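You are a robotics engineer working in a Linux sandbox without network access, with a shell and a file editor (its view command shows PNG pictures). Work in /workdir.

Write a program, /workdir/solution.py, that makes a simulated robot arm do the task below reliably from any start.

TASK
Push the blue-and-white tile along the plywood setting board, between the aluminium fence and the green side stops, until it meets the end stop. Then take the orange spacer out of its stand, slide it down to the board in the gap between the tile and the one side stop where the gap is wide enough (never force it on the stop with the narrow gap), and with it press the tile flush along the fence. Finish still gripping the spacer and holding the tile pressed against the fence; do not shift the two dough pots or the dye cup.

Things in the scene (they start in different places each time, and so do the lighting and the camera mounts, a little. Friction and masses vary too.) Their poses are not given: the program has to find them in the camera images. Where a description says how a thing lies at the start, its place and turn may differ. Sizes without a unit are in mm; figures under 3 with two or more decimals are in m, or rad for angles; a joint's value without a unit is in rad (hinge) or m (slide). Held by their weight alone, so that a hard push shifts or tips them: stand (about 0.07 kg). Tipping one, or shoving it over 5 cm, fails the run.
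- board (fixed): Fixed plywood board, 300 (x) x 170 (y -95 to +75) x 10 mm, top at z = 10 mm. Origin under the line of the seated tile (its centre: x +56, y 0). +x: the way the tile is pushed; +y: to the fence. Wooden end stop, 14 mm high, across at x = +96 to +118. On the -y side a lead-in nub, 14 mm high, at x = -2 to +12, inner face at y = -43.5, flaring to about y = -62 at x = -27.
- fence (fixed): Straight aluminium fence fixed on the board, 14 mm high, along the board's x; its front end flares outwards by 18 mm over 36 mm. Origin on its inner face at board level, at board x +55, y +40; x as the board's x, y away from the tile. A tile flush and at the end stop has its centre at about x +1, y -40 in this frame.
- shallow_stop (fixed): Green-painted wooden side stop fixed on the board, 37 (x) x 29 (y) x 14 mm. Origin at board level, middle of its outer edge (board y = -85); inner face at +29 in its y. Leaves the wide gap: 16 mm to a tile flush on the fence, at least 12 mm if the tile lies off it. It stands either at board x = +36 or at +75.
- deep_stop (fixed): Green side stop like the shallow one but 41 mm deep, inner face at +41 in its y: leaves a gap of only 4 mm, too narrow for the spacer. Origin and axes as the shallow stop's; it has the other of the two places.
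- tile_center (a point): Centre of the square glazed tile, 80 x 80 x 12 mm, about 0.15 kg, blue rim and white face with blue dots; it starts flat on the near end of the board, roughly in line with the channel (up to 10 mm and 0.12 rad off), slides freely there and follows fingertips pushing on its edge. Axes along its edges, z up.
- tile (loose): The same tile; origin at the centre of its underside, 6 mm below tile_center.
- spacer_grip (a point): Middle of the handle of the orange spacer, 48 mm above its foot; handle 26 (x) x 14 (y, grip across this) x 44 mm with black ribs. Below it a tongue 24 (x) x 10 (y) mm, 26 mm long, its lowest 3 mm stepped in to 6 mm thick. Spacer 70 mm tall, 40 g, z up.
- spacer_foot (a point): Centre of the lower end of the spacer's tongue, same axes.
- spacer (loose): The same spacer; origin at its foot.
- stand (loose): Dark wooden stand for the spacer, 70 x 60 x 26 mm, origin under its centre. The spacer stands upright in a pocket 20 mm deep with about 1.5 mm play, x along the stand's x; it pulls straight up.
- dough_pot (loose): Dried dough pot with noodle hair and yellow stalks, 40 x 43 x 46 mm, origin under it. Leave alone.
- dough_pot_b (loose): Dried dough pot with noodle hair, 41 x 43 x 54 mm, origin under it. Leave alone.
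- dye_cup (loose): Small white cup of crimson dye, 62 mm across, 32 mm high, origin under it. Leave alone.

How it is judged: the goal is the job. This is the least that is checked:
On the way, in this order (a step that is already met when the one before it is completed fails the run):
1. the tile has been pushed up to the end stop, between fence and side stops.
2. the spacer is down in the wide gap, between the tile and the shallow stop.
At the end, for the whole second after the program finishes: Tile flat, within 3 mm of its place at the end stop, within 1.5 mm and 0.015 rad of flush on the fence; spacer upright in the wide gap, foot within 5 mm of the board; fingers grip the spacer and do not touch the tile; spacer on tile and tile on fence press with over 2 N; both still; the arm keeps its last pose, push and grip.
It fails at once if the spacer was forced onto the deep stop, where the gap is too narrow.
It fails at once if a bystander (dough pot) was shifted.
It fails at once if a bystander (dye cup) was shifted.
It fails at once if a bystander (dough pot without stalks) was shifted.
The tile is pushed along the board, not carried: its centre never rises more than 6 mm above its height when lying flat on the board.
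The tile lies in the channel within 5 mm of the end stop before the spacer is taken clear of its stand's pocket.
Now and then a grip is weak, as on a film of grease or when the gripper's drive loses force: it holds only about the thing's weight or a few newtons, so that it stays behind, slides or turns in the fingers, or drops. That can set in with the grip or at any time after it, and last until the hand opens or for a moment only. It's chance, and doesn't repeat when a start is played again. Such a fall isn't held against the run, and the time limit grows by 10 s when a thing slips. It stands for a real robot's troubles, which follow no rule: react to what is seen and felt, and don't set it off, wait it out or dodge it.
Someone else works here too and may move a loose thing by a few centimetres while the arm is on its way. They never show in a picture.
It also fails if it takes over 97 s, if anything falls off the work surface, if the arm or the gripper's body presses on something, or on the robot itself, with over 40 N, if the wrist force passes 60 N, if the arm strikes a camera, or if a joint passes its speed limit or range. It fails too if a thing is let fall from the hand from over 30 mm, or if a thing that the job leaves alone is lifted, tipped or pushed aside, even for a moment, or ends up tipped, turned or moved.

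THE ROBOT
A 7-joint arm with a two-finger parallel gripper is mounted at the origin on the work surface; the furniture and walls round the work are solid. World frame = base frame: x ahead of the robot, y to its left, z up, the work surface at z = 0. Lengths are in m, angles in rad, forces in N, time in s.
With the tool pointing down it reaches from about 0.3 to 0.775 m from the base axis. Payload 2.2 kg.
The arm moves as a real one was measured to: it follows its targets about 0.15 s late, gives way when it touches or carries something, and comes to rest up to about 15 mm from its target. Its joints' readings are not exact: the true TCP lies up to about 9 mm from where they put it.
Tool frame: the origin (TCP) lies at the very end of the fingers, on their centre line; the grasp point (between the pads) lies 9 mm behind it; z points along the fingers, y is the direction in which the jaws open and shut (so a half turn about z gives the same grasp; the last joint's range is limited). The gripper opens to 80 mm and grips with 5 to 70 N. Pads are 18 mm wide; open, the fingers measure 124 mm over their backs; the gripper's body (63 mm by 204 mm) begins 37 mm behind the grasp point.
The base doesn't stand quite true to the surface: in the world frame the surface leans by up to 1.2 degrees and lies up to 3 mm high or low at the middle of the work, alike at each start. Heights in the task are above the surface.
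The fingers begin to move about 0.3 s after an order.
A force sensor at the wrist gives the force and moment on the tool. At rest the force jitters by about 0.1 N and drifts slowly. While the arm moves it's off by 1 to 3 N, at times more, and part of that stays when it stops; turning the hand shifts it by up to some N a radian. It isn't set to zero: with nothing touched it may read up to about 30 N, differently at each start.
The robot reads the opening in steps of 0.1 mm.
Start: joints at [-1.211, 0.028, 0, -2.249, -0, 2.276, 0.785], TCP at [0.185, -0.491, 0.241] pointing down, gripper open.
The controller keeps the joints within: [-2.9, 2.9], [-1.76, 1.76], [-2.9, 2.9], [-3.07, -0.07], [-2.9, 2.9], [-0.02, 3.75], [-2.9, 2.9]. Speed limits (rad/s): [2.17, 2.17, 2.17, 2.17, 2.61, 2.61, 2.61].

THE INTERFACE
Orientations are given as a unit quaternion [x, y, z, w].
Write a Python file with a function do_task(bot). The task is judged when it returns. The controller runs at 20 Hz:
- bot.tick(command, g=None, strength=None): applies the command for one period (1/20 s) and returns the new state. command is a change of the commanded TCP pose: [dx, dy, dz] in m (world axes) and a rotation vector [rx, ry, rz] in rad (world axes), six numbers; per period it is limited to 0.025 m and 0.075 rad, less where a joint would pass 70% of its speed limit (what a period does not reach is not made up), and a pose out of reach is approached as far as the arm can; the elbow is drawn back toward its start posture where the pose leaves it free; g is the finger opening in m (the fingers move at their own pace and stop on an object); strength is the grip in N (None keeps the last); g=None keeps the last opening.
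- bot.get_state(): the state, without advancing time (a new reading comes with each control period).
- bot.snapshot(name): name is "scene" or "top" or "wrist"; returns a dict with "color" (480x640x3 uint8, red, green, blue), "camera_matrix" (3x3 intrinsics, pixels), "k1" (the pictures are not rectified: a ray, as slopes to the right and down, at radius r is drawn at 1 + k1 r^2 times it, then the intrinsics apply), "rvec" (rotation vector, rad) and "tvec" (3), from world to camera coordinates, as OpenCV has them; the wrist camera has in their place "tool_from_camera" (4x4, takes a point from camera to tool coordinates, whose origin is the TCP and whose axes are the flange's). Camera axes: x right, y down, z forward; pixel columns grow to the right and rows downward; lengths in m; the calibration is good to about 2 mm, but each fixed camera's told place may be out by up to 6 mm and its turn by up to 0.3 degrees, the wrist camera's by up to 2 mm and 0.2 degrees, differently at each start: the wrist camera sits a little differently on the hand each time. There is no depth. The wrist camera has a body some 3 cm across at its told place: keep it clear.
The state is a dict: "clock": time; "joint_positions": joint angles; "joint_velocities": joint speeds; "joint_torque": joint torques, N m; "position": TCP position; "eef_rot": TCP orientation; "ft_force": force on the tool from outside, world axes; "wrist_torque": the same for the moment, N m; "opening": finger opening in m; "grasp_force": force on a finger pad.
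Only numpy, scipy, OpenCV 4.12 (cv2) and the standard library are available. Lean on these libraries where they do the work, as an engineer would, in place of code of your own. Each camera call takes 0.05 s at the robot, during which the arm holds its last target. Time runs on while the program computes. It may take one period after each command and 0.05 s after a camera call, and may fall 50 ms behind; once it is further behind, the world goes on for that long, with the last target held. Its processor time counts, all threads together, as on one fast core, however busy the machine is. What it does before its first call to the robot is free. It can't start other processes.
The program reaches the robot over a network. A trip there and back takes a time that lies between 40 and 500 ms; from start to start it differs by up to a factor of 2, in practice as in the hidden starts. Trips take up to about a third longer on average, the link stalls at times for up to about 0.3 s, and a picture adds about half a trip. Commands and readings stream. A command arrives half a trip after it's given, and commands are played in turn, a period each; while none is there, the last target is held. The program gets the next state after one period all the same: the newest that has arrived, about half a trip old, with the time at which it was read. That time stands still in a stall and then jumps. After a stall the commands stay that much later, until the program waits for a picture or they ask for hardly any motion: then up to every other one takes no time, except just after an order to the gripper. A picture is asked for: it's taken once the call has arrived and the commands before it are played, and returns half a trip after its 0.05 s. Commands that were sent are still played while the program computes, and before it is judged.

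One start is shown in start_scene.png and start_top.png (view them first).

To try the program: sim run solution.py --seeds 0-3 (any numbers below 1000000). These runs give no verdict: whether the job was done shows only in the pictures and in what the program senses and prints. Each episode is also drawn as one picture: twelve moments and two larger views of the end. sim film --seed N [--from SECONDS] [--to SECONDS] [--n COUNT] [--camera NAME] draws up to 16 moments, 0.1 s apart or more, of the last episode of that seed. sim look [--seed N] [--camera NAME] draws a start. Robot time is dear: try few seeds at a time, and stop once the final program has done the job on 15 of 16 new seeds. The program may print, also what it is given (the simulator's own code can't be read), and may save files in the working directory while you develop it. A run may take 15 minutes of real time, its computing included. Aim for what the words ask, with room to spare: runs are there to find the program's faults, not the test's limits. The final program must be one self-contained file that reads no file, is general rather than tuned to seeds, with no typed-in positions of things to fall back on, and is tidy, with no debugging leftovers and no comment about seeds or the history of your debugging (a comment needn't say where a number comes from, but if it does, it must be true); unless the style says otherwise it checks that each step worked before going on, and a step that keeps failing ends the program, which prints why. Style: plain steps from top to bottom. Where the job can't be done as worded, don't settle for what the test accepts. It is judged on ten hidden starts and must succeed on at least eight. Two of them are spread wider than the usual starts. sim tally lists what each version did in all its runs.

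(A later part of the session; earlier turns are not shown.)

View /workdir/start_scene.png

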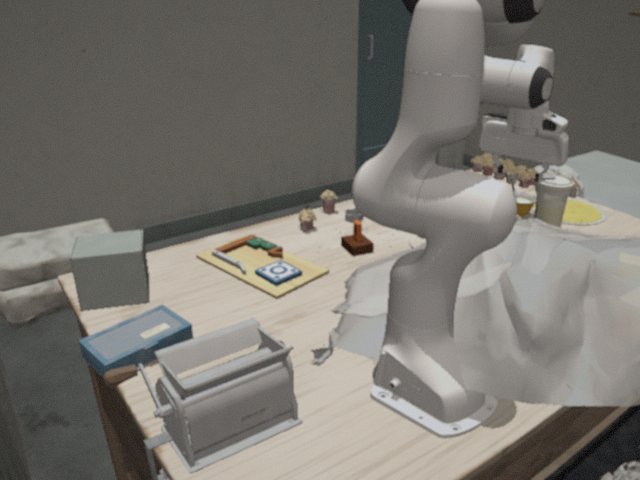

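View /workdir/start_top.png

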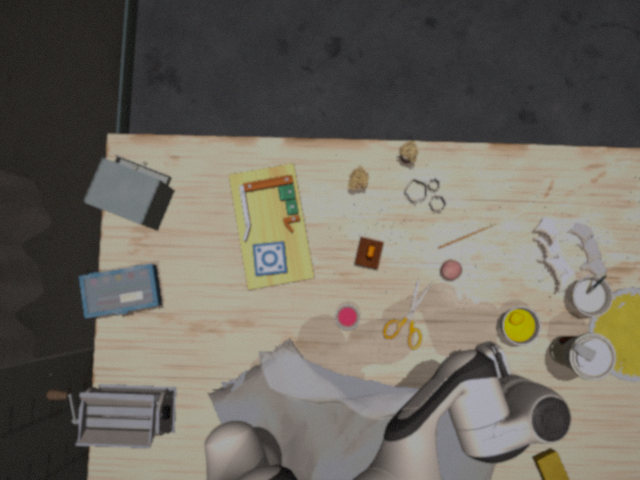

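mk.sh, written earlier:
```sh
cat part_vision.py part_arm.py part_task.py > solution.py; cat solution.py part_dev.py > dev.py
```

```bash
cd /workdir && cat part_vision.py
```

```bash
cd /workdir && cat part_arm.py; cat part_dev.py; cat dbg.py; cat mk.sh
```

```bash
cd /workdir && cat part_task.py
```

```text
"""Push the tile to the end stop, then press it against the fence with the spacer.

Poses are 4x4 matrices in the world frame, lengths are in metres unless
multiplied by MM. The top camera says roughly where things are; the wrist camera
measures them again just before each contact, so that the arm's errors cancel.
"""
from collections import namedtuple
from itertools import product

import cv2
import numpy as np
from scipy.optimize import least_squares
from scipy.spatial.transform import Rotation

MM = 0.001
PERIOD = 0.05


class StepFailed(Exception):
    """A step did not work, and trying again did not help."""


class SpacerLost(Exception):
    """The spacer is no longer in the fingers."""


# ---------------------------------------------------------------- poses

def pose(x=0.0, y=0.0, z=0.0, yaw=0.0):
    return twist([x, y, z, 0.0, 0.0, yaw])


def twist(six):
    """The pose with this translation and rotation vector."""
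    out = np.eye(4)
    out[:3, :3] = cv2.Rodrigues(np.array(six[3:], float))[0]
    out[:3, 3] = six[:3]
    return out


def difference(to, start):
    """Translation and rotation vector from one pose to another, in world axes."""
    turn = Rotation.from_matrix(to[:3, :3] @ start[:3, :3].T).as_rotvec()
    return np.r_[to[:3, 3] - start[:3, 3], turn]


def advanced(start, six):
    """The inverse of difference()."""
    out = twist(six)
    out[:3, :3] = out[:3, :3] @ start[:3, :3]
    out[:3, 3] += start[:3, 3]
    return out


def raised(start, height):
    return pose(z=height) @ start


def relative(frame, other):
    return np.linalg.inv(frame) @ other


def transform(frame, points):
    return np.asarray(points) @ frame[:3, :3].T + frame[:3, 3]


def yaw_of(frame):
    return np.arctan2(frame[1, 0], frame[0, 0])


def tilt_of(frame):
    return np.arccos(np.clip(frame[2, 2], -1, 1))


def facing(frame, near):
    """A frame made level, and turned by half a turn if that brings its yaw closer to near."""
    return pose(*frame[:3, 3], near + (yaw_of(frame) - near + np.pi / 2) % np.pi - np.pi / 2)


POINT_DOWN = twist([0, 0, 0, np.pi, 0, 0])


# ---------------------------------------------------------------- shapes (in mm)

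def box(xs, ys, zs):
    return np.array(list(product(xs, ys, zs))) * MM


def bevelled_box(xs, ys, zs, bevel):
    inset = np.array([bevel, -bevel])
    return np.vstack([box(xs, ys + inset, zs + inset), box(xs + inset, ys, zs + inset),
                      box(xs + inset, ys + inset, zs)])


def disc(x, y, z, radius):
    a = np.linspace(0, 2 * np.pi, 20, endpoint=False)
    return np.c_[x + radius * np.cos(a), y + radius * np.sin(a), np.full(len(a), z)] * MM


# Colours are (red against blue, red against green), which shadows hardly change.
NEUTRAL, TABLE, PLYWOOD = (0.0, 0.0), (0.05, 0.01), (0.25, 0.07)
BLUE, GREEN, BROWN, ORANGE = (-0.32, -0.2), (-0.17, -0.3), (0.42, 0.2), (0.75, 0.3)

# A convex piece of a thing: its colour, the colour around it, and how far its being
# darker than its surroundings counts in finding its edge.
Part = namedtuple("Part", "corners colour around darker", defaults=[0.0])

TILE = [Part(box((-40, 40), (-40, 40), (0, 12)), BLUE, PLYWOOD),
        Part(box((-33.7, 33.7), (-33.7, 33.7), (12.5,)), NEUTRAL, BLUE),
        Part(disc(0, 0, 13, 21.4), BLUE, NEUTRAL),
        Part(disc(0, 0, 13.5, 12.4), NEUTRAL, BLUE),
        *(Part(disc(x, y, 13, 6), BLUE, NEUTRAL) for x, y in product((-24, 24), repeat=2))]
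BLURRED_TILE = Part(box((-120, -40), (-40, 40), (12,)), (-0.1, -0.07), PLYWOOD)  # on the board
STAND = [Part(box((-35, 35), (-30, 30), (0, 26)), BROWN, TABLE, darker=0.12)]
SPACER = [Part(bevelled_box((-13, 13), (-6.8, 6.8), (26, 70), 1.3), ORANGE, PLYWOOD),
          Part(box((-12, 12), (-5, 5), (3, 26)), ORANGE, PLYWOOD),
          Part(box((-12, 12), (-3, 3), (0, 3)), ORANGE, PLYWOOD)]
RIBS = box((-11, 11), (-7.5, 7.5), (34, 59))
STOP_PLACES = (36, 75)


def board_parts(shallow_at=None):
    """The board and its fixtures, whose inner faces show about 1 mm behind their nominal places.

    Both side stops are drawn shallow until it is known which one is.
    """
    stops = [box((x - 18.5, x + 18.5), (-85, -57 if shallow_at in (x, None) else -45), (0, 14))
             for x in STOP_PLACES]
    return [Part(box((-150, 150), (-95, 75), (-10, 0)), PLYWOOD, TABLE),
            Part(box((97, 118), (-85, 40), (0, 14)), BROWN, PLYWOOD),
            Part(box((-2, 12), (-85, -44.4), (0, 14)), BROWN, PLYWOOD),
            Part(box((8, 113), (41, 52), (0, 14)), NEUTRAL, PLYWOOD),
            *(Part(stop, GREEN, PLYWOOD) for stop in stops)]


def hand_shapes(opening):
    """What the gripper hides from the wrist camera, in the tool frame: body, then fingers."""
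    inner = opening / MM / 2
    shapes = [box((-32, 32), (-50, 50), (-64, -61))]
    for side in (-1, 1):
        tip, knuckle, root = (box((-half, half), (side * inner, side * (inner + thick)), (z,))
                              for half, thick, z in ((9, 10, 0), (10, 13, -18), (11, 26, -46)))
        shapes += [np.vstack([tip, knuckle]), np.vstack([knuckle, root])]
    return shapes


def shapes_at(frame, parts):
    return [transform(frame, part.corners) for part in parts]


# ---------------------------------------------------------------- seeing

class View:
    """One picture, with the pose of its camera."""

    def __init__(self, shot, tool=None, opening=None):
        self.matrix, self.k1 = shot["camera_matrix"], shot["k1"]
        self.tool = tool
        if "tool_from_camera" in shot:
            self.from_world = np.linalg.inv(tool @ shot["tool_from_camera"])
            self.hand = [transform(tool, shape) for shape in hand_shapes(opening)]
        else:
            self.from_world = twist(np.r_[shot["tvec"], shot["rvec"]])
            self.hand = []
        self.rgb = cv2.GaussianBlur(shot["color"].astype(np.float32), (0, 0), 0.7) + 2
        r, g, b = cv2.split(self.rgb)
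        self.colour = cv2.merge([(r - b) / (r + b), (r - g) / (r + g)])
        self.features = np.dstack([self.colour, cv2.log(r + g + b)])

    def project(self, points):
        p = transform(self.from_world, points)
        slope = p[..., :2] / np.maximum(p[..., 2:], 0.01)
        slope *= 1 + self.k1 * np.minimum((slope ** 2).sum(-1, keepdims=True), 2)
        return slope * np.diag(self.matrix)[:2] + self.matrix[:2, 2]

    def on_plane(self, pixels, height):
        """The points at this height that are drawn at these pixels."""
        slope = cv2.undistortPoints(np.array(pixels, float).reshape(-1, 1, 2), self.matrix,
                                    np.array([self.k1, 0, 0, 0]))[:, 0]
        camera = np.linalg.inv(self.from_world)
        rays = np.c_[slope, np.ones(len(slope))] @ camera[:3, :3].T
        return camera[:3, 3] + rays * (height - camera[2, 3]) / rays[:, 2:]

    def mask(self, shapes):
        out = np.zeros(self.colour.shape[:2], np.uint8)
        for shape in shapes:
            hull = cv2.convexHull(np.round(self.project(shape)).astype(np.int32))
            cv2.fillConvexPoly(out, hull, 1)
        return out


def sample(image, pixels, outside=0):
    return cv2.remap(image, pixels.astype(np.float32), None, cv2.INTER_LINEAR,
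                     borderValue=outside)


def search(view, parts, centre, reach, yaws, top):
    """Match a thing's plan view round a centre. Returns its pose and the correlation."""
    cell = 2.5 * MM
    half = int(max(np.hypot(*part.corners[:, :2].T).max() for part in parts) / cell) + 3
    span = int(reach / cell) + half
    x, y = np.meshgrid(*[np.arange(-span, span + 1) * cell] * 2)
    grid = transform(centre, np.dstack([x, y, np.full_like(x, top)]))
    plan = sample(view.colour, view.project(grid))
    best, best_score = centre, -1
    for yaw in yaws:
        template = np.full((2 * half + 1, 2 * half + 1, 2), parts[0].around, np.float32)
        for part in parts:
            pixels = view.project(transform(centre @ pose(yaw=yaw), part.corners))
            corners = transform(np.linalg.inv(centre), view.on_plane(pixels, centre[2, 3] + top))
            corners = corners[:, :2] / cell + half
            hull = cv2.convexHull(np.round(corners * 16).astype(np.int32))
            cv2.fillConvexPoly(template, hull, part.colour, shift=4)
        _, score, _, at = cv2.minMaxLoc(cv2.matchTemplate(plan, template, cv2.TM_CCOEFF_NORMED))
        if score > best_score:
            best, best_score = centre @ pose(*(np.array(at) + half - span) * cell, 0, yaw), score
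    return best, best_score


def outline(view, parts, frame, hidden):
    """Visible points on the parts' silhouettes, their outward normals and colour steps."""
    points, normals, steps = [], [], []
    drawn = [view.project(shape).astype(np.float32) for shape in shapes_at(frame, parts)]
    for part, pixels in zip(parts, drawn):
        alike = [cv2.convexHull(theirs) for other, theirs in zip(parts, drawn)
                 if other is not part and other.colour == part.colour == ORANGE]
        hull = cv2.convexHull(pixels, returnPoints=False).ravel()
        for a, b in zip(hull, np.roll(hull, -1)):
            along = pixels[b] - pixels[a]
            length = np.linalg.norm(along)
            count = min(int(length / 5 + 0.6), 40)
            for t in (np.arange(count) + 0.5) / max(count, 1):
                spot = (pixels[a] + t * along).tolist()
                if all(cv2.pointPolygonTest(other, spot, True) < -1 for other in alike):
                    points.append((1 - t) * part.corners[a] + t * part.corners[b])
                    normals.append((along[1] / length, -along[0] / length))
                    steps.append((*np.subtract(part.around, part.colour), part.darker))
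    points, normals, steps = np.array(points), np.array(normals), np.array(steps)
    seen = sample(hidden, view.project(transform(frame, points))[None], outside=1)[0] == 0
    return points[seen], normals[seen], steps[seen]


def find_edges(view, pixels, normals, steps, reach):
    """Look along each normal for the expected colour step. Returns the pixels, and which hold."""
    offsets = np.arange(-reach - 1, reach + 1.1, 0.5)
    lines = np.clip(pixels[:, None] + offsets[:, None] * normals[:, None], 0, (639, 479))
    along = steps / np.linalg.norm(steps, axis=1, keepdims=True)
    colour = (sample(view.features, lines) * along[:, None]).sum(-1)
    rgb = sample(view.rgb, lines)
    offsets = offsets[2:-2]
    rise = colour[:, 4:] - colour[:, :-4]
    peak = (rise * (1 - 0.5 * (offsets / reach) ** 2)).argmax(1)
    # Blur shifts a colour edge to its darker side; the step in raw values stays in place.
    weight = ((rgb[:, 4:] - rgb[:, :-4]) ** 2).sum(-1) ** 2 + 1e-6
    weight *= np.abs(offsets - offsets[peak, None]) <= 2
    shift = (weight * offsets).sum(1) / weight.sum(1)
    return pixels + shift[:, None] * normals, rise[np.arange(len(peak)), peak] > 0.035


def fit(view, parts, guess, freedom, behind, reaches=(14, 7, 3)):
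    """Fit a thing's outline to the picture, starting from a guess.

    freedom: how far the guess may be off (mm along x, y, z; rad about them; the thing's axes).
    behind: shapes that hide it. Returns the pose and the share of the outline that matches.
    """
    scale = np.array(freedom) * [MM, MM, MM, 1, 1, 1]
    hidden = cv2.dilate(view.mask(behind), np.ones((9, 9)), borderValue=1)
    change, share = np.zeros(6), 0.0
    for reach in reaches:
        frame = guess @ twist(change * scale)
        points, normals, steps = outline(view, parts, frame, hidden)
        if len(points) < 12:
            return guess, 0.0
        edges, found = find_edges(view, view.project(transform(frame, points)),
                                  normals, steps, reach)

        def misses(trial):
            pixels = view.project(transform(guess @ twist(trial * scale), points))
            return ((pixels - edges) * normals).sum(1)[found]

        def residuals(trial):
            miss, soft = misses(trial), reach / 4
            return np.r_[np.sign(miss) * soft * np.sqrt(np.log1p((miss / soft) ** 2)), trial]

        change = least_squares(residuals, change, method="lm", ftol=1e-4).x
        share = (np.abs(misses(change)) < 1.5).sum() / len(points)
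    return guess @ twist(change * scale), share


def best_of(fits):
    return max(fits, key=lambda result: result[1])


class Sighting:
    """The clearest patch of the spacer's colour in a picture, and the dark ribs in it."""

    def __init__(self, view):
        self.view, self.patch = view, None
        smooth = cv2.GaussianBlur(view.rgb, (0, 0), 1.2)
        haze = np.percentile(smooth[..., 2], 0.1)
        r, g, b = cv2.split((smooth - haze).clip(0) + 3)
        warm, red = (r - b) / (r + b), (r - g) / (r + g)
        warm *= (red > 0.22 * warm) & (red < 0.52 * warm) & (r > 35)
        strongest = cv2.erode(warm, np.ones((5, 5))).max()
        if strongest < 0.6:
            return
        excess = (warm - (strongest + 0.45) / 2).clip(0)
        mask = cv2.morphologyEx(np.uint8(excess > 0), cv2.MORPH_OPEN, np.ones((3, 3)))
        mask = cv2.erode(cv2.dilate(mask, np.ones((11, 11))), np.ones((9, 9)))
        contours, _ = cv2.findContours(mask, cv2.RETR_EXTERNAL, cv2.CHAIN_APPROX_SIMPLE)
        self.patch = max((cv2.fillPoly(np.zeros_like(mask), [contour], 1) for contour in contours),
                         key=lambda patch: (excess * patch).sum())
        bright = view.rgb[..., 0]
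        thin_dark = bright < 0.7 * cv2.morphologyEx(bright, cv2.MORPH_CLOSE, np.ones((7, 7)))
        self.ribs = cv2.erode(self.patch, np.ones((7, 7))) & thin_dark
        self.visible = 1 - view.mask(view.hand)

    def score(self, spacer):
        """How well a pose covers the patch; the ribs tell the handle's end from the tongue's."""
        drawn = self.view.mask(shapes_at(spacer, SPACER)) & self.visible
        overlap = cv2.countNonZero(drawn & self.patch) / cv2.countNonZero(drawn | self.patch)
        astray = cv2.countNonZero(self.ribs & ~self.view.mask([transform(spacer, RIBS)]))
        return overlap - 0.2 * astray / (cv2.countNonZero(self.ribs) + 30)
```

```text


# ---------------------------------------------------------------- moving

# The arm's links as modified Denavit-Hartenberg rows: a, d, alpha in quarter turns.
LINKS = [(0, 0.333, 0), (0, 0, -1), (0, 0.316, 1), (0.0825, 0, 1),
         (-0.0825, 0.384, -1), (0, 0, 1), (0.088, 0, 1)]
# The arm acts as springs and dampers in its joints and at its flange, with dry joint friction.
JOINT_SPRING, FLANGE_SPRING = np.diag([40, 30, 50, 25, 35, 25, 10]), np.diag([750] * 3 + [15] * 3)
JOINT_DAMPER, FLANGE_DAMPER = np.diag([4, 6, 5, 5, 3, 2, 1]), np.diag([37] * 3 + [2] * 3)
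JOINT_FRICTION = np.array([0.7, 0.9, 0.65, 0.7, 0.6, 0.8, 0.42])     # N m
ELBOW_PULL = 0.033      # share of the elbow's swing that the controller takes back each period
EVERY_AXIS, NO_AXIS = np.eye(3), np.zeros((3, 3))
TRIM_LIMIT = np.array([0.03] * 3 + [0.1] * 3)
JOINT_SPEED = 1.2       # rad/s, below the speed at which the controller cuts commands short
GRIP_FORCE = 60


def jacobians(joints):
    """The Jacobians of the TCP and of the flange."""
    frames = [np.eye(4)]
    for (a, d, alpha), angle in zip(LINKS, joints):
        frames.append(frames[-1] @ twist([a, 0, 0, alpha * np.pi / 2, 0, 0]) @ pose(z=d, yaw=angle))
    axes, origins = np.array(frames)[1:, :3, 2], np.array(frames)[1:, :3, 3]
    return [np.hstack([np.cross(axes, origins[-1] + length * axes[-1] - origins), axes]).T
            for length in (0.219, 0.107)]


def smooth_ramp(t):
    t = min(t, 1)
    return t ** 3 * (10 - 15 * t + 6 * t ** 2)


class Arm:
    """Makes the tool follow a goal pose in spite of joint friction and network delay."""

    def __init__(self, bot):
        self.bot = bot
        self.state = bot.get_state()
        self.yaw_error = 0.0            # of the hand's reported turn
        self.goal = self.command = self.expected = self.tool
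        self.joints = self.state["joint_positions"]     # as they will be at the goal
        self.time = self.state["clock"]
        self.history = [(self.time, self.goal)]
        self.lag = 0.35                 # from giving a goal to reading it; learned while moving
        self.trim = np.zeros(6)         # added to the goal: summed errors, or a wanted push
        self.error, self.motion = np.zeros((2, 6))      # of the last period
        self.sliding = np.zeros(7)      # the way each joint last moved, -1 to 1
        self.forces = [self.state["ft_force"]]
        self.tare()

    @property
    def tool(self):
        turn = Rotation.from_quat(self.state["eef_rot"]).as_rotvec()
        return twist(np.r_[self.state["position"], turn]) @ pose(yaw=self.yaw_error)

    @property
    def force(self):
        return np.mean(self.forces[-2:], axis=0) - self.force_zero

    def tare(self):
        self.force_zero = np.mean(self.forces[-4:], axis=0)

    def look(self, camera="wrist"):
        shot = self.bot.snapshot(camera)
        self.state = self.bot.get_state()
        return View(shot, self.tool, self.state["opening"])

    def step(self, goal=None, free=EVERY_AXIS, **gripper):
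        """One period towards the goal. Errors are worked off only along the free axes."""
        goal = self.goal if goal is None else goal
        command = advanced(goal, self.lead(difference(goal, self.goal)) + self.trim)
        change = difference(command, self.command)
        change /= max(1, np.linalg.norm(change[:3]) / 0.0245, np.linalg.norm(change[3:]) / 0.07)
        clock = self.state["clock"]
        self.time = max(self.time + PERIOD, clock)
        self.history = self.history[-60:] + [(self.time, goal)]
        self.state = self.bot.tick(change, **gripper)
        self.goal, self.command = goal, advanced(self.command, change)
        if self.state["clock"] > clock:
            self.forces = self.forces[-8:] + [self.state["ft_force"]]
            self.work_off_error(free)

    def lead(self, motion):
        """How far the command must run ahead to make this motion against friction and damping."""
        tcp, flange = jacobians(self.joints)
        inverse = np.linalg.pinv(tcp)
        turning = inverse @ motion - ELBOW_PULL * self.joints[2] * (np.eye(7) - inverse @ tcp)[2]
        self.joints = self.joints + turning + 0.02 * (self.state["joint_positions"] - self.joints)
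        self.sliding = np.clip(self.sliding + (turning + inverse @ self.error) / 0.0013, -1, 1)
        damper = JOINT_DAMPER + flange.T @ FLANGE_DAMPER @ flange
        spring = JOINT_SPRING + flange.T @ FLANGE_SPRING @ flange
        inertia = 0.1 * np.eye(7) + 7 * flange[:3].T @ flange[:3]
        torque = JOINT_FRICTION * self.sliding + damper @ turning / PERIOD
        torque += inertia @ inverse @ np.clip((motion - self.motion) / PERIOD ** 2, -1.5, 1.5)
        self.motion = motion
        return tcp @ np.linalg.solve(spring, torque)

    def work_off_error(self, free):
        """Integrate the error against the goal that was given one lag before this reading."""
        times = [time for time, _ in self.history]
        then = self.state["clock"] - self.lag
        i = int(np.clip(np.searchsorted(times, then), 1, len(times) - 1))
        (t0, before), (t1, after) = self.history[i - 1:i + 1]
        rates = difference(after, before) / (t1 - t0)
        self.expected = advanced(before, rates * np.clip(then - t0, 0, t1 - t0))
        error = difference(self.expected, self.tool)
        speed, turning = np.linalg.norm(rates[:3]), np.linalg.norm(rates[3:])
        if speed > 0.004:       # an error along the way is mostly delay, which passes by itself
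            delay = error[:3] @ rates[:3] / speed ** 2
            error[:3] -= delay * rates[:3]
            if speed > 0.15:
                self.lag = np.clip(self.lag + 0.1 * delay, 0.1, 0.9)
        gain = 0.3 * PERIOD / max(self.lag, 0.3) / (1 + (speed / 0.05) ** 2 + (turning / 0.1) ** 2)
        self.error = gain * np.r_[free @ error[:3], 0.3 * error[3:]]
        self.trim = np.clip(self.trim + self.error, -TRIM_LIMIT, TRIM_LIMIT)

    def wait(self, seconds, free=EVERY_AXIS):
        for _ in range(round(seconds / PERIOD)):
            self.step(free=free)

    def move(self, goal, speed=0.23, stop=lambda: False):
        """A smooth straight move at this mean speed. Returns False if stop() cut it short."""
        start = self.goal
        way = difference(goal, start)
        distance, angle = np.linalg.norm(way[:3]), np.linalg.norm(way[3:])
        pace = PERIOD / max(distance / speed, np.sqrt(distance / 0.1), angle / 0.7, 0.3)
        t = 0
        while t < 1:
            stride = way * (smooth_ramp(t + pace) - smooth_ramp(t))
            fastest = np.abs(np.linalg.pinv(jacobians(self.joints)[0]) @ stride).max() / PERIOD
            t += pace / max(1, fastest / JOINT_SPEED)
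            self.step(advanced(start, way * smooth_ramp(t)))
            if stop():
                self.halt(self.tool)
                return False
        return True

    def creep(self, way, speed, stop):
        """A slow, even move up to a contact, which it keeps. Returns whether stop() ended it."""
        count = int(np.linalg.norm(way) / speed / PERIOD) + 1
        across = EVERY_AXIS - np.outer(way, way) / (way @ way)
        for i in range(count + round(self.lag / PERIOD)):
            self.step(pose(*way / count * (i < count)) @ self.goal, across)
            if stop():
                self.halt(self.expected)
                return True
        return False

    def halt(self, place):
        """Take the goal back to a place that it has already passed."""
        self.goal = pose(*place[:3, 3] - self.goal[:3, 3]) @ self.goal
        self.history = [(self.time, self.goal)]

    def settle(self, tolerance=3 * MM, patience=1.0):
        """Wait until the tool is at rest near its goal."""
        self.wait(self.lag)
        for _ in range(round(patience / PERIOD)):
            tcp = self.tool[:3, 3]
            velocity = jacobians(self.state["joint_positions"])[0] @ self.state["joint_velocities"]
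            if (np.linalg.norm(self.goal[:3, 3] - tcp) < tolerance
                    and np.linalg.norm(velocity[:3]) < 6 * MM):
                return
            self.step()

    def set_fingers(self, opening):
        """Move the fingers and wait until they have arrived or stopped on something."""
        self.step(g=opening, strength=GRIP_FORCE)
        self.wait(self.lag + 0.3, NO_AXIS)
        for _ in range(8):
            before = self.state
            self.wait(0.15, NO_AXIS)
            fresh = self.state["clock"] > before["clock"] + 0.1
            still = abs(self.state["opening"] - before["opening"]) < 0.3 * MM
            arrived = abs(self.state["opening"] - opening) < 2 * MM
            if arrived or (fresh and still and opening == 0 and self.state["grasp_force"] > 0.1):
                return

    def bumped(self):
        return np.linalg.norm(self.force) > 6

    def grip_is_weak(self):
        return self.state["grasp_force"] < GRIP_FORCE / 2

    def check_holding(self):
        if self.state["opening"] < 8 * MM:
            raise SpacerLost

    def touched_down(self):
        return self.force[2] > 3


import pickle as _pk, time as _tm, traceback as _tb
np.set_printoptions(suppress=True,linewidth=200,legacy='1.25')
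_L={'log':[],'pics':[],'fits':[]}; _A={}
def _fmt(T): return '%s %s'%((T[:3,3]*1e3).round(1),Rotation.from_matrix(T[:3,:3]).as_euler('xyz').round(3))
_step,_look,_fit,_do=Arm.step,Arm.look,fit,do_task
def _s(self,*a,**k):
    _step(self,*a,**k); _A['a']=self
    _L['log'].append(dict(self.state,goal=self.goal,tool=self.tool,cmd=self.command,trim=self.trim.copy(),lag=self.lag,f=self.force,t=self.time))
def _l(self,camera='wrist'):
    shot=self.bot.snapshot(camera); self.state=self.bot.get_state(); _A['a']=self
    _L['pics'].append((shot,self.tool,self.state['opening'],self.state['clock']))
    v=View(shot,self.tool,self.state['opening']); v.n=len(_L['pics'])-1; return v
def fit(view,parts,guess,*a,**k):
    F,m=_fit(view,parts,guess,*a,**k)
    nm={BLUE:'tile',PLYWOOD:'board',BROWN:'stand',ORANGE:'spacer'}[parts[0].colour]
    _L['fits'].append((view.n,nm,[tuple(p) for p in parts],F,m,guess,a,k)); return F,m
Arm.step,Arm.look=_s,_l
def do_task(bot):
    try: _do(bot)
    except Exception: print(_tb.format_exc())
    finally:
        n='r%d'%(int(_tm.time()*100)%10**7); _pk.dump(_L,open('/workdir/d/%s.pkl'%n,'wb')); print('LOG',n,'lag',round(_A['a'].lag,2),'yawerr',round(_A['a'].yaw_error,3))
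def _wrap(name):
    f=globals()[name]
    def g(arm,scene,*a):
        try: return f(arm,scene,*a)
        finally:
            ex=''
            if name=='look_at_gap': ex='gap '+_fmt(relative(scene.gap(),scene.spacer))+' F %s'%(arm.force@scene.board[:3,:3]).round(1)
            if scene.held is not None: ex+=' held '+_fmt(GRASP@scene.held@HANDLE)+' g %.1f %.0f'%(arm.state['opening']*1e3,arm.state['grasp_force'])
            print('%.1f'%arm.state['clock'],name,'tile',(np.array(scene.tile_place())*1e3).round(1),ex)
    globals()[name]=g
for _n in 'look_at_board take_spacer look_at_gap find_spacer stand_spacer_up'.split(): _wrap(_n)
def _wm(name):
    f=getattr(Scene,name)
    def g(self,view,*a):
        s0=self.stand;r=f(self,view,*a)
        if np.linalg.norm(difference(self.stand,s0)[:2])>.004: print('  stand shift',(difference(self.stand,s0)*1e3).round(0),r)
        _L['fits'].append((view.n,'spacer',[tuple(p) for p in SPACER],self.spacer,9+bool(r)))
        if name=='see_stand': _L['fits'].append((view.n,'stand',[tuple(p) for p in STAND],self.stand,9+bool(r)))
        return r
    setattr(Scene,name,g)
for _n in ('see_stand','see_loose_spacer','see_held_spacer'): _wm(_n)
import cv2,numpy as np
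def draw(S,view,items,zoom=1):
    im=(255*(view.rgb[...,::-1]/max(180,view.rgb.max())).clip(0,1)**.7).astype('u1')
    im=cv2.resize(im,None,fx=zoom,fy=zoom,interpolation=cv2.INTER_CUBIC)
    hid=view.mask(view.hand)
    for sh in view.hand: cv2.polylines(im,[cv2.convexHull(((view.project(sh)+.5)*zoom).astype('i4'))],True,(0,255,255))
    for parts,fr in items:
        p,_,_=S.outline(view,parts,fr,hid)
        for u in (view.project(S.transform(fr,p))+.5)*zoom-.5: cv2.circle(im,tuple((u*16).astype(int)),14,(255,0,255),-1,cv2.LINE_AA,4)
    return im
def grid(I,n,fn='m.png'):
    I=list(I)
    while len(I)%n: I.append(I[0]*0)
    cv2.imwrite(fn,np.vstack([np.hstack(I[i:i+n]) for i in range(0,len(I),n)]))
def fmt(T):
    from scipy.spatial.transform import Rotation as R
    return '%s %s'%((T[:3,3]*1e3).round(1),R.from_matrix(T[:3,:3]).as_euler('xyz').round(3))
np.set_printoptions(suppress=True,linewidth=200)
def resid(S,v,parts,F,behind=()):
    hid=cv2.dilate(v.mask([*v.hand,*behind]),np.ones((9,9)),borderValue=1)
    for k,part in enumerate(parts):
        p,n,st=S.outline(v,[part],F,hid)
        if len(p)<3: continue
        W=S.transform(F,p);px=v.project(W);e,ok=S.find_edges(v,px,n,st,7)
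        d=((e-px)*n).sum(1)*S.transform(v.from_world,W)[:,2]/v.matrix[0,0]*1e3
        print('   part',k,{nm:(float(np.median(d[m]).round(2)),int(m.sum())) for nm,dr in dict(L=(-1,0),R=(1,0),U=(0,-1),D=(0,1)).items() if (m:=ok&(n@dr>.8)).sum()>1})
cat part_vision.py part_arm.py part_task.py > solution.py; cat solution.py part_dev.py > dev.py
```

```text


# ---------------------------------------------------------------- the scene

SEAT_X = 56 * MM                    # the seated tile's centre, along the board
CHANNEL_Y = -1.5 * MM               # the middle of the channel
HANDLE = pose(z=44 * MM)            # where the spacer is gripped, from its foot
GRASP = pose(z=-9 * MM) @ POINT_DOWN    # the tool, from its grasp point
FALLEN = 0.35                       # the spacer's tilt beyond which it has to be stood up
REGRIP_OPENING = 26 * MM            # lets go of the spacer, but keeps it from falling over
PLANAR = (10, 10, 0, 0, 0, 0.2)     # freedom of a fit that keeps the height and slope


class Scene:
    """Where the things were last seen."""

    def __init__(self, top):
        workspace = pose(0.53, -0.08)       # the middle of the area that is searched
        self.shallow_at = None
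        guess, _ = search(top, board_parts() + [BLURRED_TILE], raised(workspace, 10 * MM), 0.42,
                          np.arange(-1.2, 1.21, 0.08), 7 * MM)
        self.board, match = fit(top, board_parts(), guess, PLANAR, [], (5, 3))
        if match < 0.5:
            raise StepFailed("the board is not in the top picture")
        guess, match = search(top, STAND + SPACER[:1], workspace, 0.42,
                              np.arange(-1.5, 1.51, 0.2), 26 * MM)
        if match < 0.6:
            raise StepFailed("the stand with the spacer is not in the top picture")
        self.stand, _ = fit(top, STAND, guess, PLANAR, [], (5, 3))
        self.tile, _ = search(top, TILE, self.board, 0.14, np.arange(-0.6, 0.61, 0.1), 12 * MM)
        self.spacer = raised(self.stand, 6 * MM)
        self.spacer_in_stand = True
        self.held = None            # the spacer's pose in the tool frame while it is gripped

    def see_board(self, view, lean=0.004):
        """Update the board and the tile on it; lean is how far the board's slope may be off."""
        behind = (view.hand + shapes_at(self.spacer, SPACER)
                  + shapes_at(self.search_tile(view), TILE[:1]))
        self.board, match = fit(view, board_parts(self.shallow_at), self.board,
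                                (8, 8, 5, lean, lean, 0.03), behind, (28, 14, 7, 3))
        if match < 0.4:
            raise StepFailed("the board is not in the wrist picture")
        self.see_tile(view)

    def search_tile(self, view):
        x, y, _ = self.tile_place()
        return search(view, TILE, self.board @ pose(x, y), 0.08,
                      np.arange(-0.7, 0.71, 0.1), 12 * MM)[0]

    def see_tile(self, view):
        self.tile, match = fit(view, TILE, self.search_tile(view), (10, 10, 0.3, 0, 0, 0.1),
                               view.hand + shapes_at(self.spacer, SPACER))
        if match < 0.4:
            raise StepFailed("the tile is not in the wrist picture")

    def see_stops(self, view):
        """The deep stop is the one that is green where the other leaves the board bare."""
        probes = [box(x + np.arange(-10, 11, 2), (-52, -50.5, -49), (7,)) for x in STOP_PLACES]
        red = sample(view.colour, view.project(transform(self.board, probes)))[..., 1].mean(1)
        if abs(red[0] - red[1]) < 0.06:
            raise StepFailed("the two side stops look alike")
        self.shallow_at = STOP_PLACES[red.argmax()]

    def see_stand(self, view):
        """Update the stand and the spacer in it. Returns whether the spacer is there."""
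        found, _ = search(view, STAND + SPACER[:1], self.stand, 80 * MM,
                          np.arange(-0.75, 0.76, 0.15), 26 * MM)
        fits = [fit(view, STAND, guess, (20, 20, 3, 0.01, 0.01, 0.2),
                    view.hand + shapes_at(raised(guess, 6 * MM), SPACER), (24, 12, 6, 3))
                for guess in (self.stand, found, found @ pose(yaw=np.pi / 2))]
        fits = [(stand, match) for stand, match in fits
                if match > 0.5 and abs(relative(self.board, stand)[2, 3] + 10 * MM) < 11 * MM]
        if not fits:
            return False
        self.stand, _ = best_of(fits)
        self.spacer, match = fit(view, SPACER[:1], self.stand @ pose(z=6 * MM),
                                 (0.3, 0.3, 0.1, 0.01, 0.01, 0.005), view.hand)
        return match > 0.35

    def see_loose_spacer(self, view, sightings):
        """Find the spacer standing, leaning or lying anywhere. Returns whether it was found.

        One silhouette can be read in several ways, so the pose must also suit the
        earlier sightings; this one is added to them.
        """
        latest = Sighting(view)
        if latest.patch is None:
            return False
        middle = cv2.findNonZero(latest.patch).mean(0)
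        guesses = [self.spacer]
        for tilt, roll, half_turn in [(0, 0, 0), *product([np.pi / 2], [0], [0, 1]),
                                      *product([np.pi / 2, 0.8], [np.pi / 2], [0, 1])]:
            rest = twist([0, 0, 0, 0, tilt, 0]) @ pose(z=-37 * MM, yaw=roll)
            height = self.board[2, 3] - np.vstack(shapes_at(rest, SPACER))[:, 2].min()
            centres = [view.on_plane(middle, height + floor * MM)[0] for floor in (-8, 3, 14)]
            guesses.append(max((pose(*centre, yaw) @ rest for centre in centres
                                for yaw in np.pi * (half_turn + np.arange(14) / 14)),
                               key=latest.score))
        fits = [fit(view, SPACER, guess, (15, 15, 15, 0.1, 0.1, 0.1), view.hand, (20, 10, 5, 3))[0]
                for guess in guesses]
        spacer = max(filter(self.can_rest, fits), default=None, key=lambda frame:
                     2 * latest.score(frame) + sum(earlier.score(frame) for earlier in sightings))
        if spacer is None or latest.score(spacer) < 0.55:
            return False
        self.spacer = spacer
        sightings.append(latest)
        return True

    def can_rest(self, spacer):
        """Whether its lowest point is between the table and the top of the stand."""
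        corners = np.vstack(shapes_at(relative(self.board, spacer), SPACER))
        return -25 * MM < corners[:, 2].min() < 28 * MM

    def see_held_spacer(self, view):
        """Update the spacer's pose in the fingers. Returns whether it hangs there foot down."""
        def fitted(slide, turn, roll=0):
            guess = (view.tool @ self.held @ HANDLE @ twist([0, 0, 0, roll, turn, 0])
                     @ pose(z=slide * MM) @ np.linalg.inv(HANDLE))
            return fit(view, SPACER, guess, (5, 2, 5, 0.02, 0.05, 0.005), view.hand[:1])

        spacer, match = fitted(0, 0)
        if match < 0.8:
            slips = [*product((0, -12, -24, 12), (0, -0.25, 0.25, -0.5, 0.5)),
                     (0, 0, -0.1), (0, 0, 0.1), (18, np.pi)]
            spacer, match = best_of(fitted(*slip) for slip in slips)
        if match < 0.65 or tilt_of(spacer) > 0.8:
            return False
        self.spacer, self.held = spacer, relative(view.tool, spacer)
        return True

    def tile_place(self):
        """The tile's x, y and turn on the board."""
        tile = relative(self.board, self.tile)
        return tile[0, 3], tile[1, 3], yaw_of(tile)

    def tile_is_seated(self):
        x, y, _ = self.tile_place()
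        return abs(x - SEAT_X) < 2 * MM and abs(y - CHANNEL_Y) < 4 * MM

    def gap(self):
        """The middle of the wide gap, on the board."""
        tile_edge, stop_face = self.tile_place()[1] - 40 * MM, -56 * MM
        return self.board @ pose(self.shallow_at * MM, (tile_edge + stop_face) / 2)

    def spacer_is_down(self):
        x, y, z = relative(self.gap(), self.spacer)[:3, 3]
        return abs(x) < 11 * MM and abs(y) < 6 * MM and -7 * MM < z < 4 * MM

    def handle(self, tool):
        """Where to grip the standing spacer; one that leans is righted by the closing fingers."""
        near = yaw_of(tool) / 2     # between the hand's present turn and straight ahead
        if tilt_of(self.spacer) > 0.16:
            return facing(self.spacer, near) @ HANDLE
        return facing(self.spacer @ HANDLE, near)

    def has_slipped(self):
        """Whether the spacer sits otherwise in the fingers than it was meant to."""
        shift = GRASP @ self.held @ HANDLE
        slid, turned, rolled = np.abs(shift[:3, 3]).max(), abs(shift[0, 2]), abs(shift[1, 2])
        return slid > 8 * MM or turned > 0.18 or rolled > 0.06


# ---------------------------------------------------------------- step 1: the board

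def look_at_board(arm, scene):
    arm.move(scene.board @ pose(-10 * MM, 0, 160 * MM) @ POINT_DOWN)
    arm.settle(10 * MM)
    view = arm.look()
    scene.see_board(view, lean=0.02)
    return view


def survey_board(arm, scene):
    """Find the wide gap, and correct the hand's reported turn by the top camera."""
    yaw_from_top = yaw_of(scene.board)
    view = look_at_board(arm, scene)
    scene.see_stops(view)
    arm.yaw_error = yaw_of(scene.board) - yaw_from_top
    correction = arm.tool @ np.linalg.inv(view.tool)
    scene.board, scene.tile = correction @ scene.board, correction @ scene.tile


# ---------------------------------------------------------------- step 2: the tile

def push_tile_sideways(arm, scene):
    """Bring a tile that lies too far aside in line with the channel."""
    x, y, yaw = scene.tile_place()
    pusher = pose(0, np.sign(y) * 49 * MM, 6 * MM, np.pi / 2) @ POINT_DOWN
    clear = pose(0, np.sign(y) * 12 * MM) @ pusher
    arm.move(raised(scene.tile @ clear, 80 * MM))
    arm.move(raised(scene.tile @ clear, 25 * MM))
    arm.settle()
    arm.tare()
    if arm.move(scene.tile @ clear, 0.03, arm.bumped):
        scene.tile = scene.board @ pose(x, CHANNEL_Y, 0, yaw)
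        if arm.move(scene.tile @ pusher, 0.025, arm.bumped):
            arm.move(scene.tile @ clear)
    arm.move(raised(arm.goal, 80 * MM))


def steer_tile(arm, scene, pusher):
    """From just behind the tile, push it through the channel's mouth and on to the end stop."""
    def push_to(x, y, speed):
        return (scene.tile_place()[0] > (x - 2) * MM
                or arm.move(scene.board @ pose(x * MM, y * MM) @ pusher, speed, arm.bumped))

    if not (arm.move(scene.tile @ pusher, 0.02, arm.bumped) and push_to(-48, -1, 0.025)):
        return
    arm.settle(2 * MM)
    view = arm.look()
    scene.tile = view.tool @ np.linalg.inv(pusher)
    scene.see_tile(view)
    pusher = pose(y=relative(scene.tile, view.tool)[1, 3]) @ pusher
    # The tile's corner can catch where the fence's straight part begins, so it passes there on
    # the side of the nub. Drifting to the fence afterwards leaves the gap as wide as it can be.
    if push_to(-39, -1.5, 0.02) and push_to(-27, -4, 0.015) and push_to(48, 5, 0.04):
        arm.creep(22 * MM * scene.board[:3, 0], 0.012, arm.bumped)


def push_tile_along(arm, scene):
    """Set both fingertips down behind the tile, push it, and lift them off again."""
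    pusher = pose(-49 * MM, 0, 6 * MM) @ POINT_DOWN
    clear = pose(-10 * MM) @ pusher
    arm.move(raised(scene.tile @ clear, 35 * MM))
    arm.settle()
    expected = scene.tile
    scene.see_board(arm.look())
    if np.linalg.norm(difference(scene.tile, expected)[:3]) > 12 * MM:
        return
    arm.tare()
    if arm.move(scene.tile @ clear, 0.03, arm.bumped):
        arm.settle(1.5 * MM)
        steer_tile(arm, scene, pusher)
        scene.tile = arm.tool @ np.linalg.inv(pusher)
        arm.move(raised(arm.tool @ pose(-8 * MM), 3 * MM), 0.03)
    arm.move(raised(arm.goal, 25 * MM))


def seat_tile(arm, scene):
    for _ in range(5):
        arm.step(g=30 * MM, strength=GRIP_FORCE)
        if abs(scene.tile_place()[1] - CHANNEL_Y) > 17 * MM:
            push_tile_sideways(arm, scene)
        else:
            push_tile_along(arm, scene)
        arm.step(g=80 * MM)
        look_at_board(arm, scene)
        if scene.tile_is_seated():
            return
    raise StepFailed("the tile does not reach the end stop")


# ---------------------------------------------------------------- step 3: taking the spacer

def close_on_spacer(arm, scene):
    arm.set_fingers(0)
    scene.held = np.linalg.inv(HANDLE @ GRASP)


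def hover_over_spacer(arm, scene):
    """Come down over the upright spacer, looking again until it is where it was expected."""
    sightings = []
    for height in (85, 48, 48, 48):
        handle = scene.handle(arm.goal)
        arm.move(handle @ pose(-6 * MM, 0, height * MM) @ GRASP)
        arm.settle(5 * MM)
        view = arm.look()
        scene.spacer_in_stand = scene.spacer_in_stand and scene.see_stand(view)
        seen = scene.spacer_in_stand or scene.see_loose_spacer(view, sightings)
        if not seen or tilt_of(scene.spacer) > FALLEN:
            raise SpacerLost
        moved = difference(scene.handle(arm.goal), handle)
        if height < 50 and np.linalg.norm(moved[:2]) < 6 * MM and abs(moved[5]) < 0.3:
            return
    raise StepFailed("the spacer does not stay in one place")


def lift_spacer(arm, scene, handle):
    """Lift a little, see that the spacer comes along, lift it clear. Returns whether it did."""
    if arm.move(raised(handle @ GRASP, 14 * MM), 0.025, arm.grip_is_weak):
        arm.wait(0.1)
        came_along = scene.see_held_spacer(arm.look()) and not scene.has_slipped()
        if came_along and not arm.grip_is_weak():
            return arm.move(raised(arm.goal, 52 * MM), 0.06)
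    arm.check_holding()
    return False


def take_spacer(arm, scene):
    arm.step(g=(44 if scene.spacer_in_stand else 70) * MM)
    hover_over_spacer(arm, scene)
    handle = scene.handle(arm.goal)
    arm.tare()
    arm.move(handle @ GRASP, 0.04, arm.bumped)
    arm.settle(1.5 * MM)
    for _ in range(5):
        close_on_spacer(arm, scene)
        if lift_spacer(arm, scene, handle):
            scene.spacer_in_stand = False
            return
        print("The grip on the spacer is weak or has slipped: gripping again.")
        arm.move(handle @ GRASP, 0.025, arm.bumped)
        arm.set_fingers(REGRIP_OPENING)
    raise SpacerLost


# ---------------------------------------------------------------- step 4: into the gap

def look_at_gap(arm, scene):
    """Returns the spacer's pose as seen from the middle of the wide gap."""
    view = arm.look()
    arm.check_holding()
    if not scene.see_held_spacer(view):
        raise SpacerLost
    scene.see_board(view)
    return relative(scene.gap(), scene.spacer)


def push_tile_home(arm, scene):
    """Push a tile that has been moved off the end stop back with the spacer."""
    pusher = pose(-62 * MM, 0, 5 * MM) @ np.linalg.inv(scene.held)
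    arm.move(raised(scene.tile @ pusher, 20 * MM))
    arm.settle()
    arm.tare()
    if arm.move(scene.tile @ pusher, 0.025, arm.bumped):
        if arm.move(scene.board @ pose(SEAT_X + 5 * MM) @ pusher, 0.025, arm.bumped):
            arm.creep(15 * MM * scene.board[:3, 0], 0.008, lambda: np.linalg.norm(arm.force) > 3)
    arm.move(pose(*-6 * MM * scene.board[:3, 0]) @ arm.goal)
    arm.move(raised(arm.goal, 20 * MM))


def insert_spacer(arm, scene):
    def over_gap(height):
        return scene.gap() @ pose(z=height) @ np.linalg.inv(scene.held)

    arm.move(over_gap(62 * MM), 0.18)
    arm.tare()
    for _ in range(8):
        arm.check_holding()
        arm.move(over_gap(21 * MM), 0.05, arm.bumped)
        arm.check_holding()
        arm.settle(1.2 * MM)
        foot = look_at_gap(arm, scene)[:3, 3]
        if not scene.tile_is_seated():
            push_tile_home(arm, scene)
        elif scene.spacer_is_down():
            return
        elif abs(foot[0]) < 3 * MM and abs(foot[1]) < 1.1 * MM:
            arm.tare()
            arm.creep(-(foot[2] + 8 * MM) * scene.board[:3, 2], 0.012, arm.touched_down)
            arm.wait(0.2, NO_AXIS)
            look_at_gap(arm, scene)
            if scene.spacer_is_down():
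                return
    raise StepFailed("the spacer does not go down into the wide gap")


# ---------------------------------------------------------------- step 5: pressing

def press_tile(arm, scene):
    """Lean on the tile with 8 N while the spacer's foot rests lightly on the board."""
    relaxed = arm.trim.copy()
    for attempt in range(5):
        if attempt or scene.has_slipped() or arm.grip_is_weak():
            print("The grip or the press is not as it should be: gripping again in the gap.")
            arm.trim = relaxed.copy()
            arm.wait(0.2, NO_AXIS)
            arm.set_fingers(REGRIP_OPENING)
            arm.move(scene.gap() @ HANDLE @ GRASP, 0.04, arm.bumped)
            arm.settle(1.5 * MM)
            arm.tare()
            close_on_spacer(arm, scene)
        axes = scene.board[:3, :3]
        for _ in range(70):
            _, side, up = arm.force @ axes
            arm.trim[:3] += axes @ np.clip([0, 0.06 * (8 + side), 0.03 * (up - 1)], -0.5, 0.5) * MM
            arm.step(free=np.outer(axes[:, 0], axes[:, 0]))
            if arm.grip_is_weak():
                break
        spacer = look_at_gap(arm, scene)
        arm.wait(0.2, NO_AXIS)
        x, y, yaw = scene.tile_place()
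        flush = scene.tile_is_seated() and abs(y) < 1.2 * MM and abs(yaw) < 0.012
        down = scene.spacer_is_down() and tilt_of(spacer) < 0.1
        push = -arm.force @ axes[:, 1]
        pressed = push > 5 and not arm.grip_is_weak()
        if flush and down and pressed:
            print(f"Done: pressing with {push:.1f} N; the tile is {(SEAT_X - x) / MM:.1f} mm from "
                  f"the end stop, {-y / MM:.1f} mm and {abs(yaw):.3f} rad off the fence.")
            return
    raise StepFailed(f"the press does not hold (tile flush: {flush}, spacer upright and down: "
                     f"{down}, push and grip firm: {pressed})")


# ---------------------------------------------------------------- if the spacer falls

def find_spacer(arm, scene):
    """Look for the spacer along the way it was carried, then from close above it."""
    if arm.state["opening"] > 8 * MM:
        arm.set_fingers(60 * MM)
    arm.move(raised(arm.goal, 30 * MM))
    arm.step(g=80 * MM)
    last_seen, gap = scene.spacer[:2, 3], scene.gap()[:2, 3]
    for x, y in ((last_seen + gap) / 2, last_seen, gap, gap - (0.15, 0)):
        sightings = []
        arm.move(pose(x - 10 * MM, y, 0.22) @ POINT_DOWN)
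        arm.settle(10 * MM)
        if scene.see_loose_spacer(arm.look(), sightings):
            x, y, z = (scene.spacer @ HANDLE)[:3, 3]
            arm.move(pose(x - 20 * MM, y, z + 90 * MM) @ POINT_DOWN)
            arm.settle(10 * MM)
            if scene.see_loose_spacer(arm.look(), sightings):
                return
    raise StepFailed("the spacer has left the fingers and is nowhere to be seen")


def stand_spacer_up(arm, scene):
    """Lay the spacer on the free end of the board, grip it at a slant and turn it upright."""
    to_top = scene.spacer[:3, 2]
    along = pose(*(scene.spacer @ HANDLE)[:3, 3], np.arctan2(to_top[1], to_top[0]))
    handle = facing(along, near=1.1)
    side = np.sign(handle[:3, 0] @ to_top)
    spot = scene.board @ pose(-100 * MM, -15 * MM)
    slant = 0.6
    rise = np.clip(np.arcsin(to_top[2]), 0, slant)

    def over_board(height, lean):
        across = spot @ pose(z=height * MM, yaw=np.pi / 2)
        return across @ twist([0, 0, 0, 0, side * lean, 0]) @ GRASP

    def lower(depth):
        arm.settle(4 * MM)
        arm.tare()
        arm.creep(np.array([0, 0, -depth * MM]), 0.016, arm.touched_down)

    # Pick it up from above and lay it across the board.
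    arm.step(g=40 * MM)
    arm.move(raised(handle @ GRASP, 65 * MM))
    arm.tare()
    arm.move(raised(handle @ GRASP, 25 * MM), 0.05, arm.bumped)
    lower(23)
    arm.set_fingers(0)
    arm.move(raised(arm.goal, 60 * MM))
    arm.check_holding()
    arm.move(over_board(60, rise))
    arm.move(over_board(24, rise), 0.05, arm.bumped)
    arm.check_holding()
    lower(20)
    scene.spacer = spot
    arm.set_fingers(arm.state["opening"] + 14 * MM)

    # Grip it with the hand leaning towards its top, then swing the hand over.
    arm.move(over_board(18, slant))
    arm.move(over_board(15, slant))
    arm.set_fingers(0)
    arm.move(over_board(58, slant))
    arm.check_holding()
    arm.move(over_board(58, slant - np.pi / 2))
    arm.check_holding()
    lower(34)
    arm.set_fingers(60 * MM)
    arm.move(raised(arm.goal @ pose(z=-25 * MM), 50 * MM))


# ---------------------------------------------------------------- the job

def do_task(bot):
    cv2.setNumThreads(1)
    arm = Arm(bot)
    try:
        scene = Scene(arm.look("top"))
        survey_board(arm, scene)
        seat_tile(arm, scene)
        for attempt in range(4):
            try:
                if attempt:
                    find_spacer(arm, scene)
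                    if tilt_of(scene.spacer) > FALLEN:
                        stand_spacer_up(arm, scene)
                take_spacer(arm, scene)
                insert_spacer(arm, scene)
                press_tile(arm, scene)
                return
            except SpacerLost:
                print("The spacer is not in the fingers: looking for it.")
        raise StepFailed("the spacer keeps getting away")
    except StepFailed as reason:
        print("Stopped:", reason)
```

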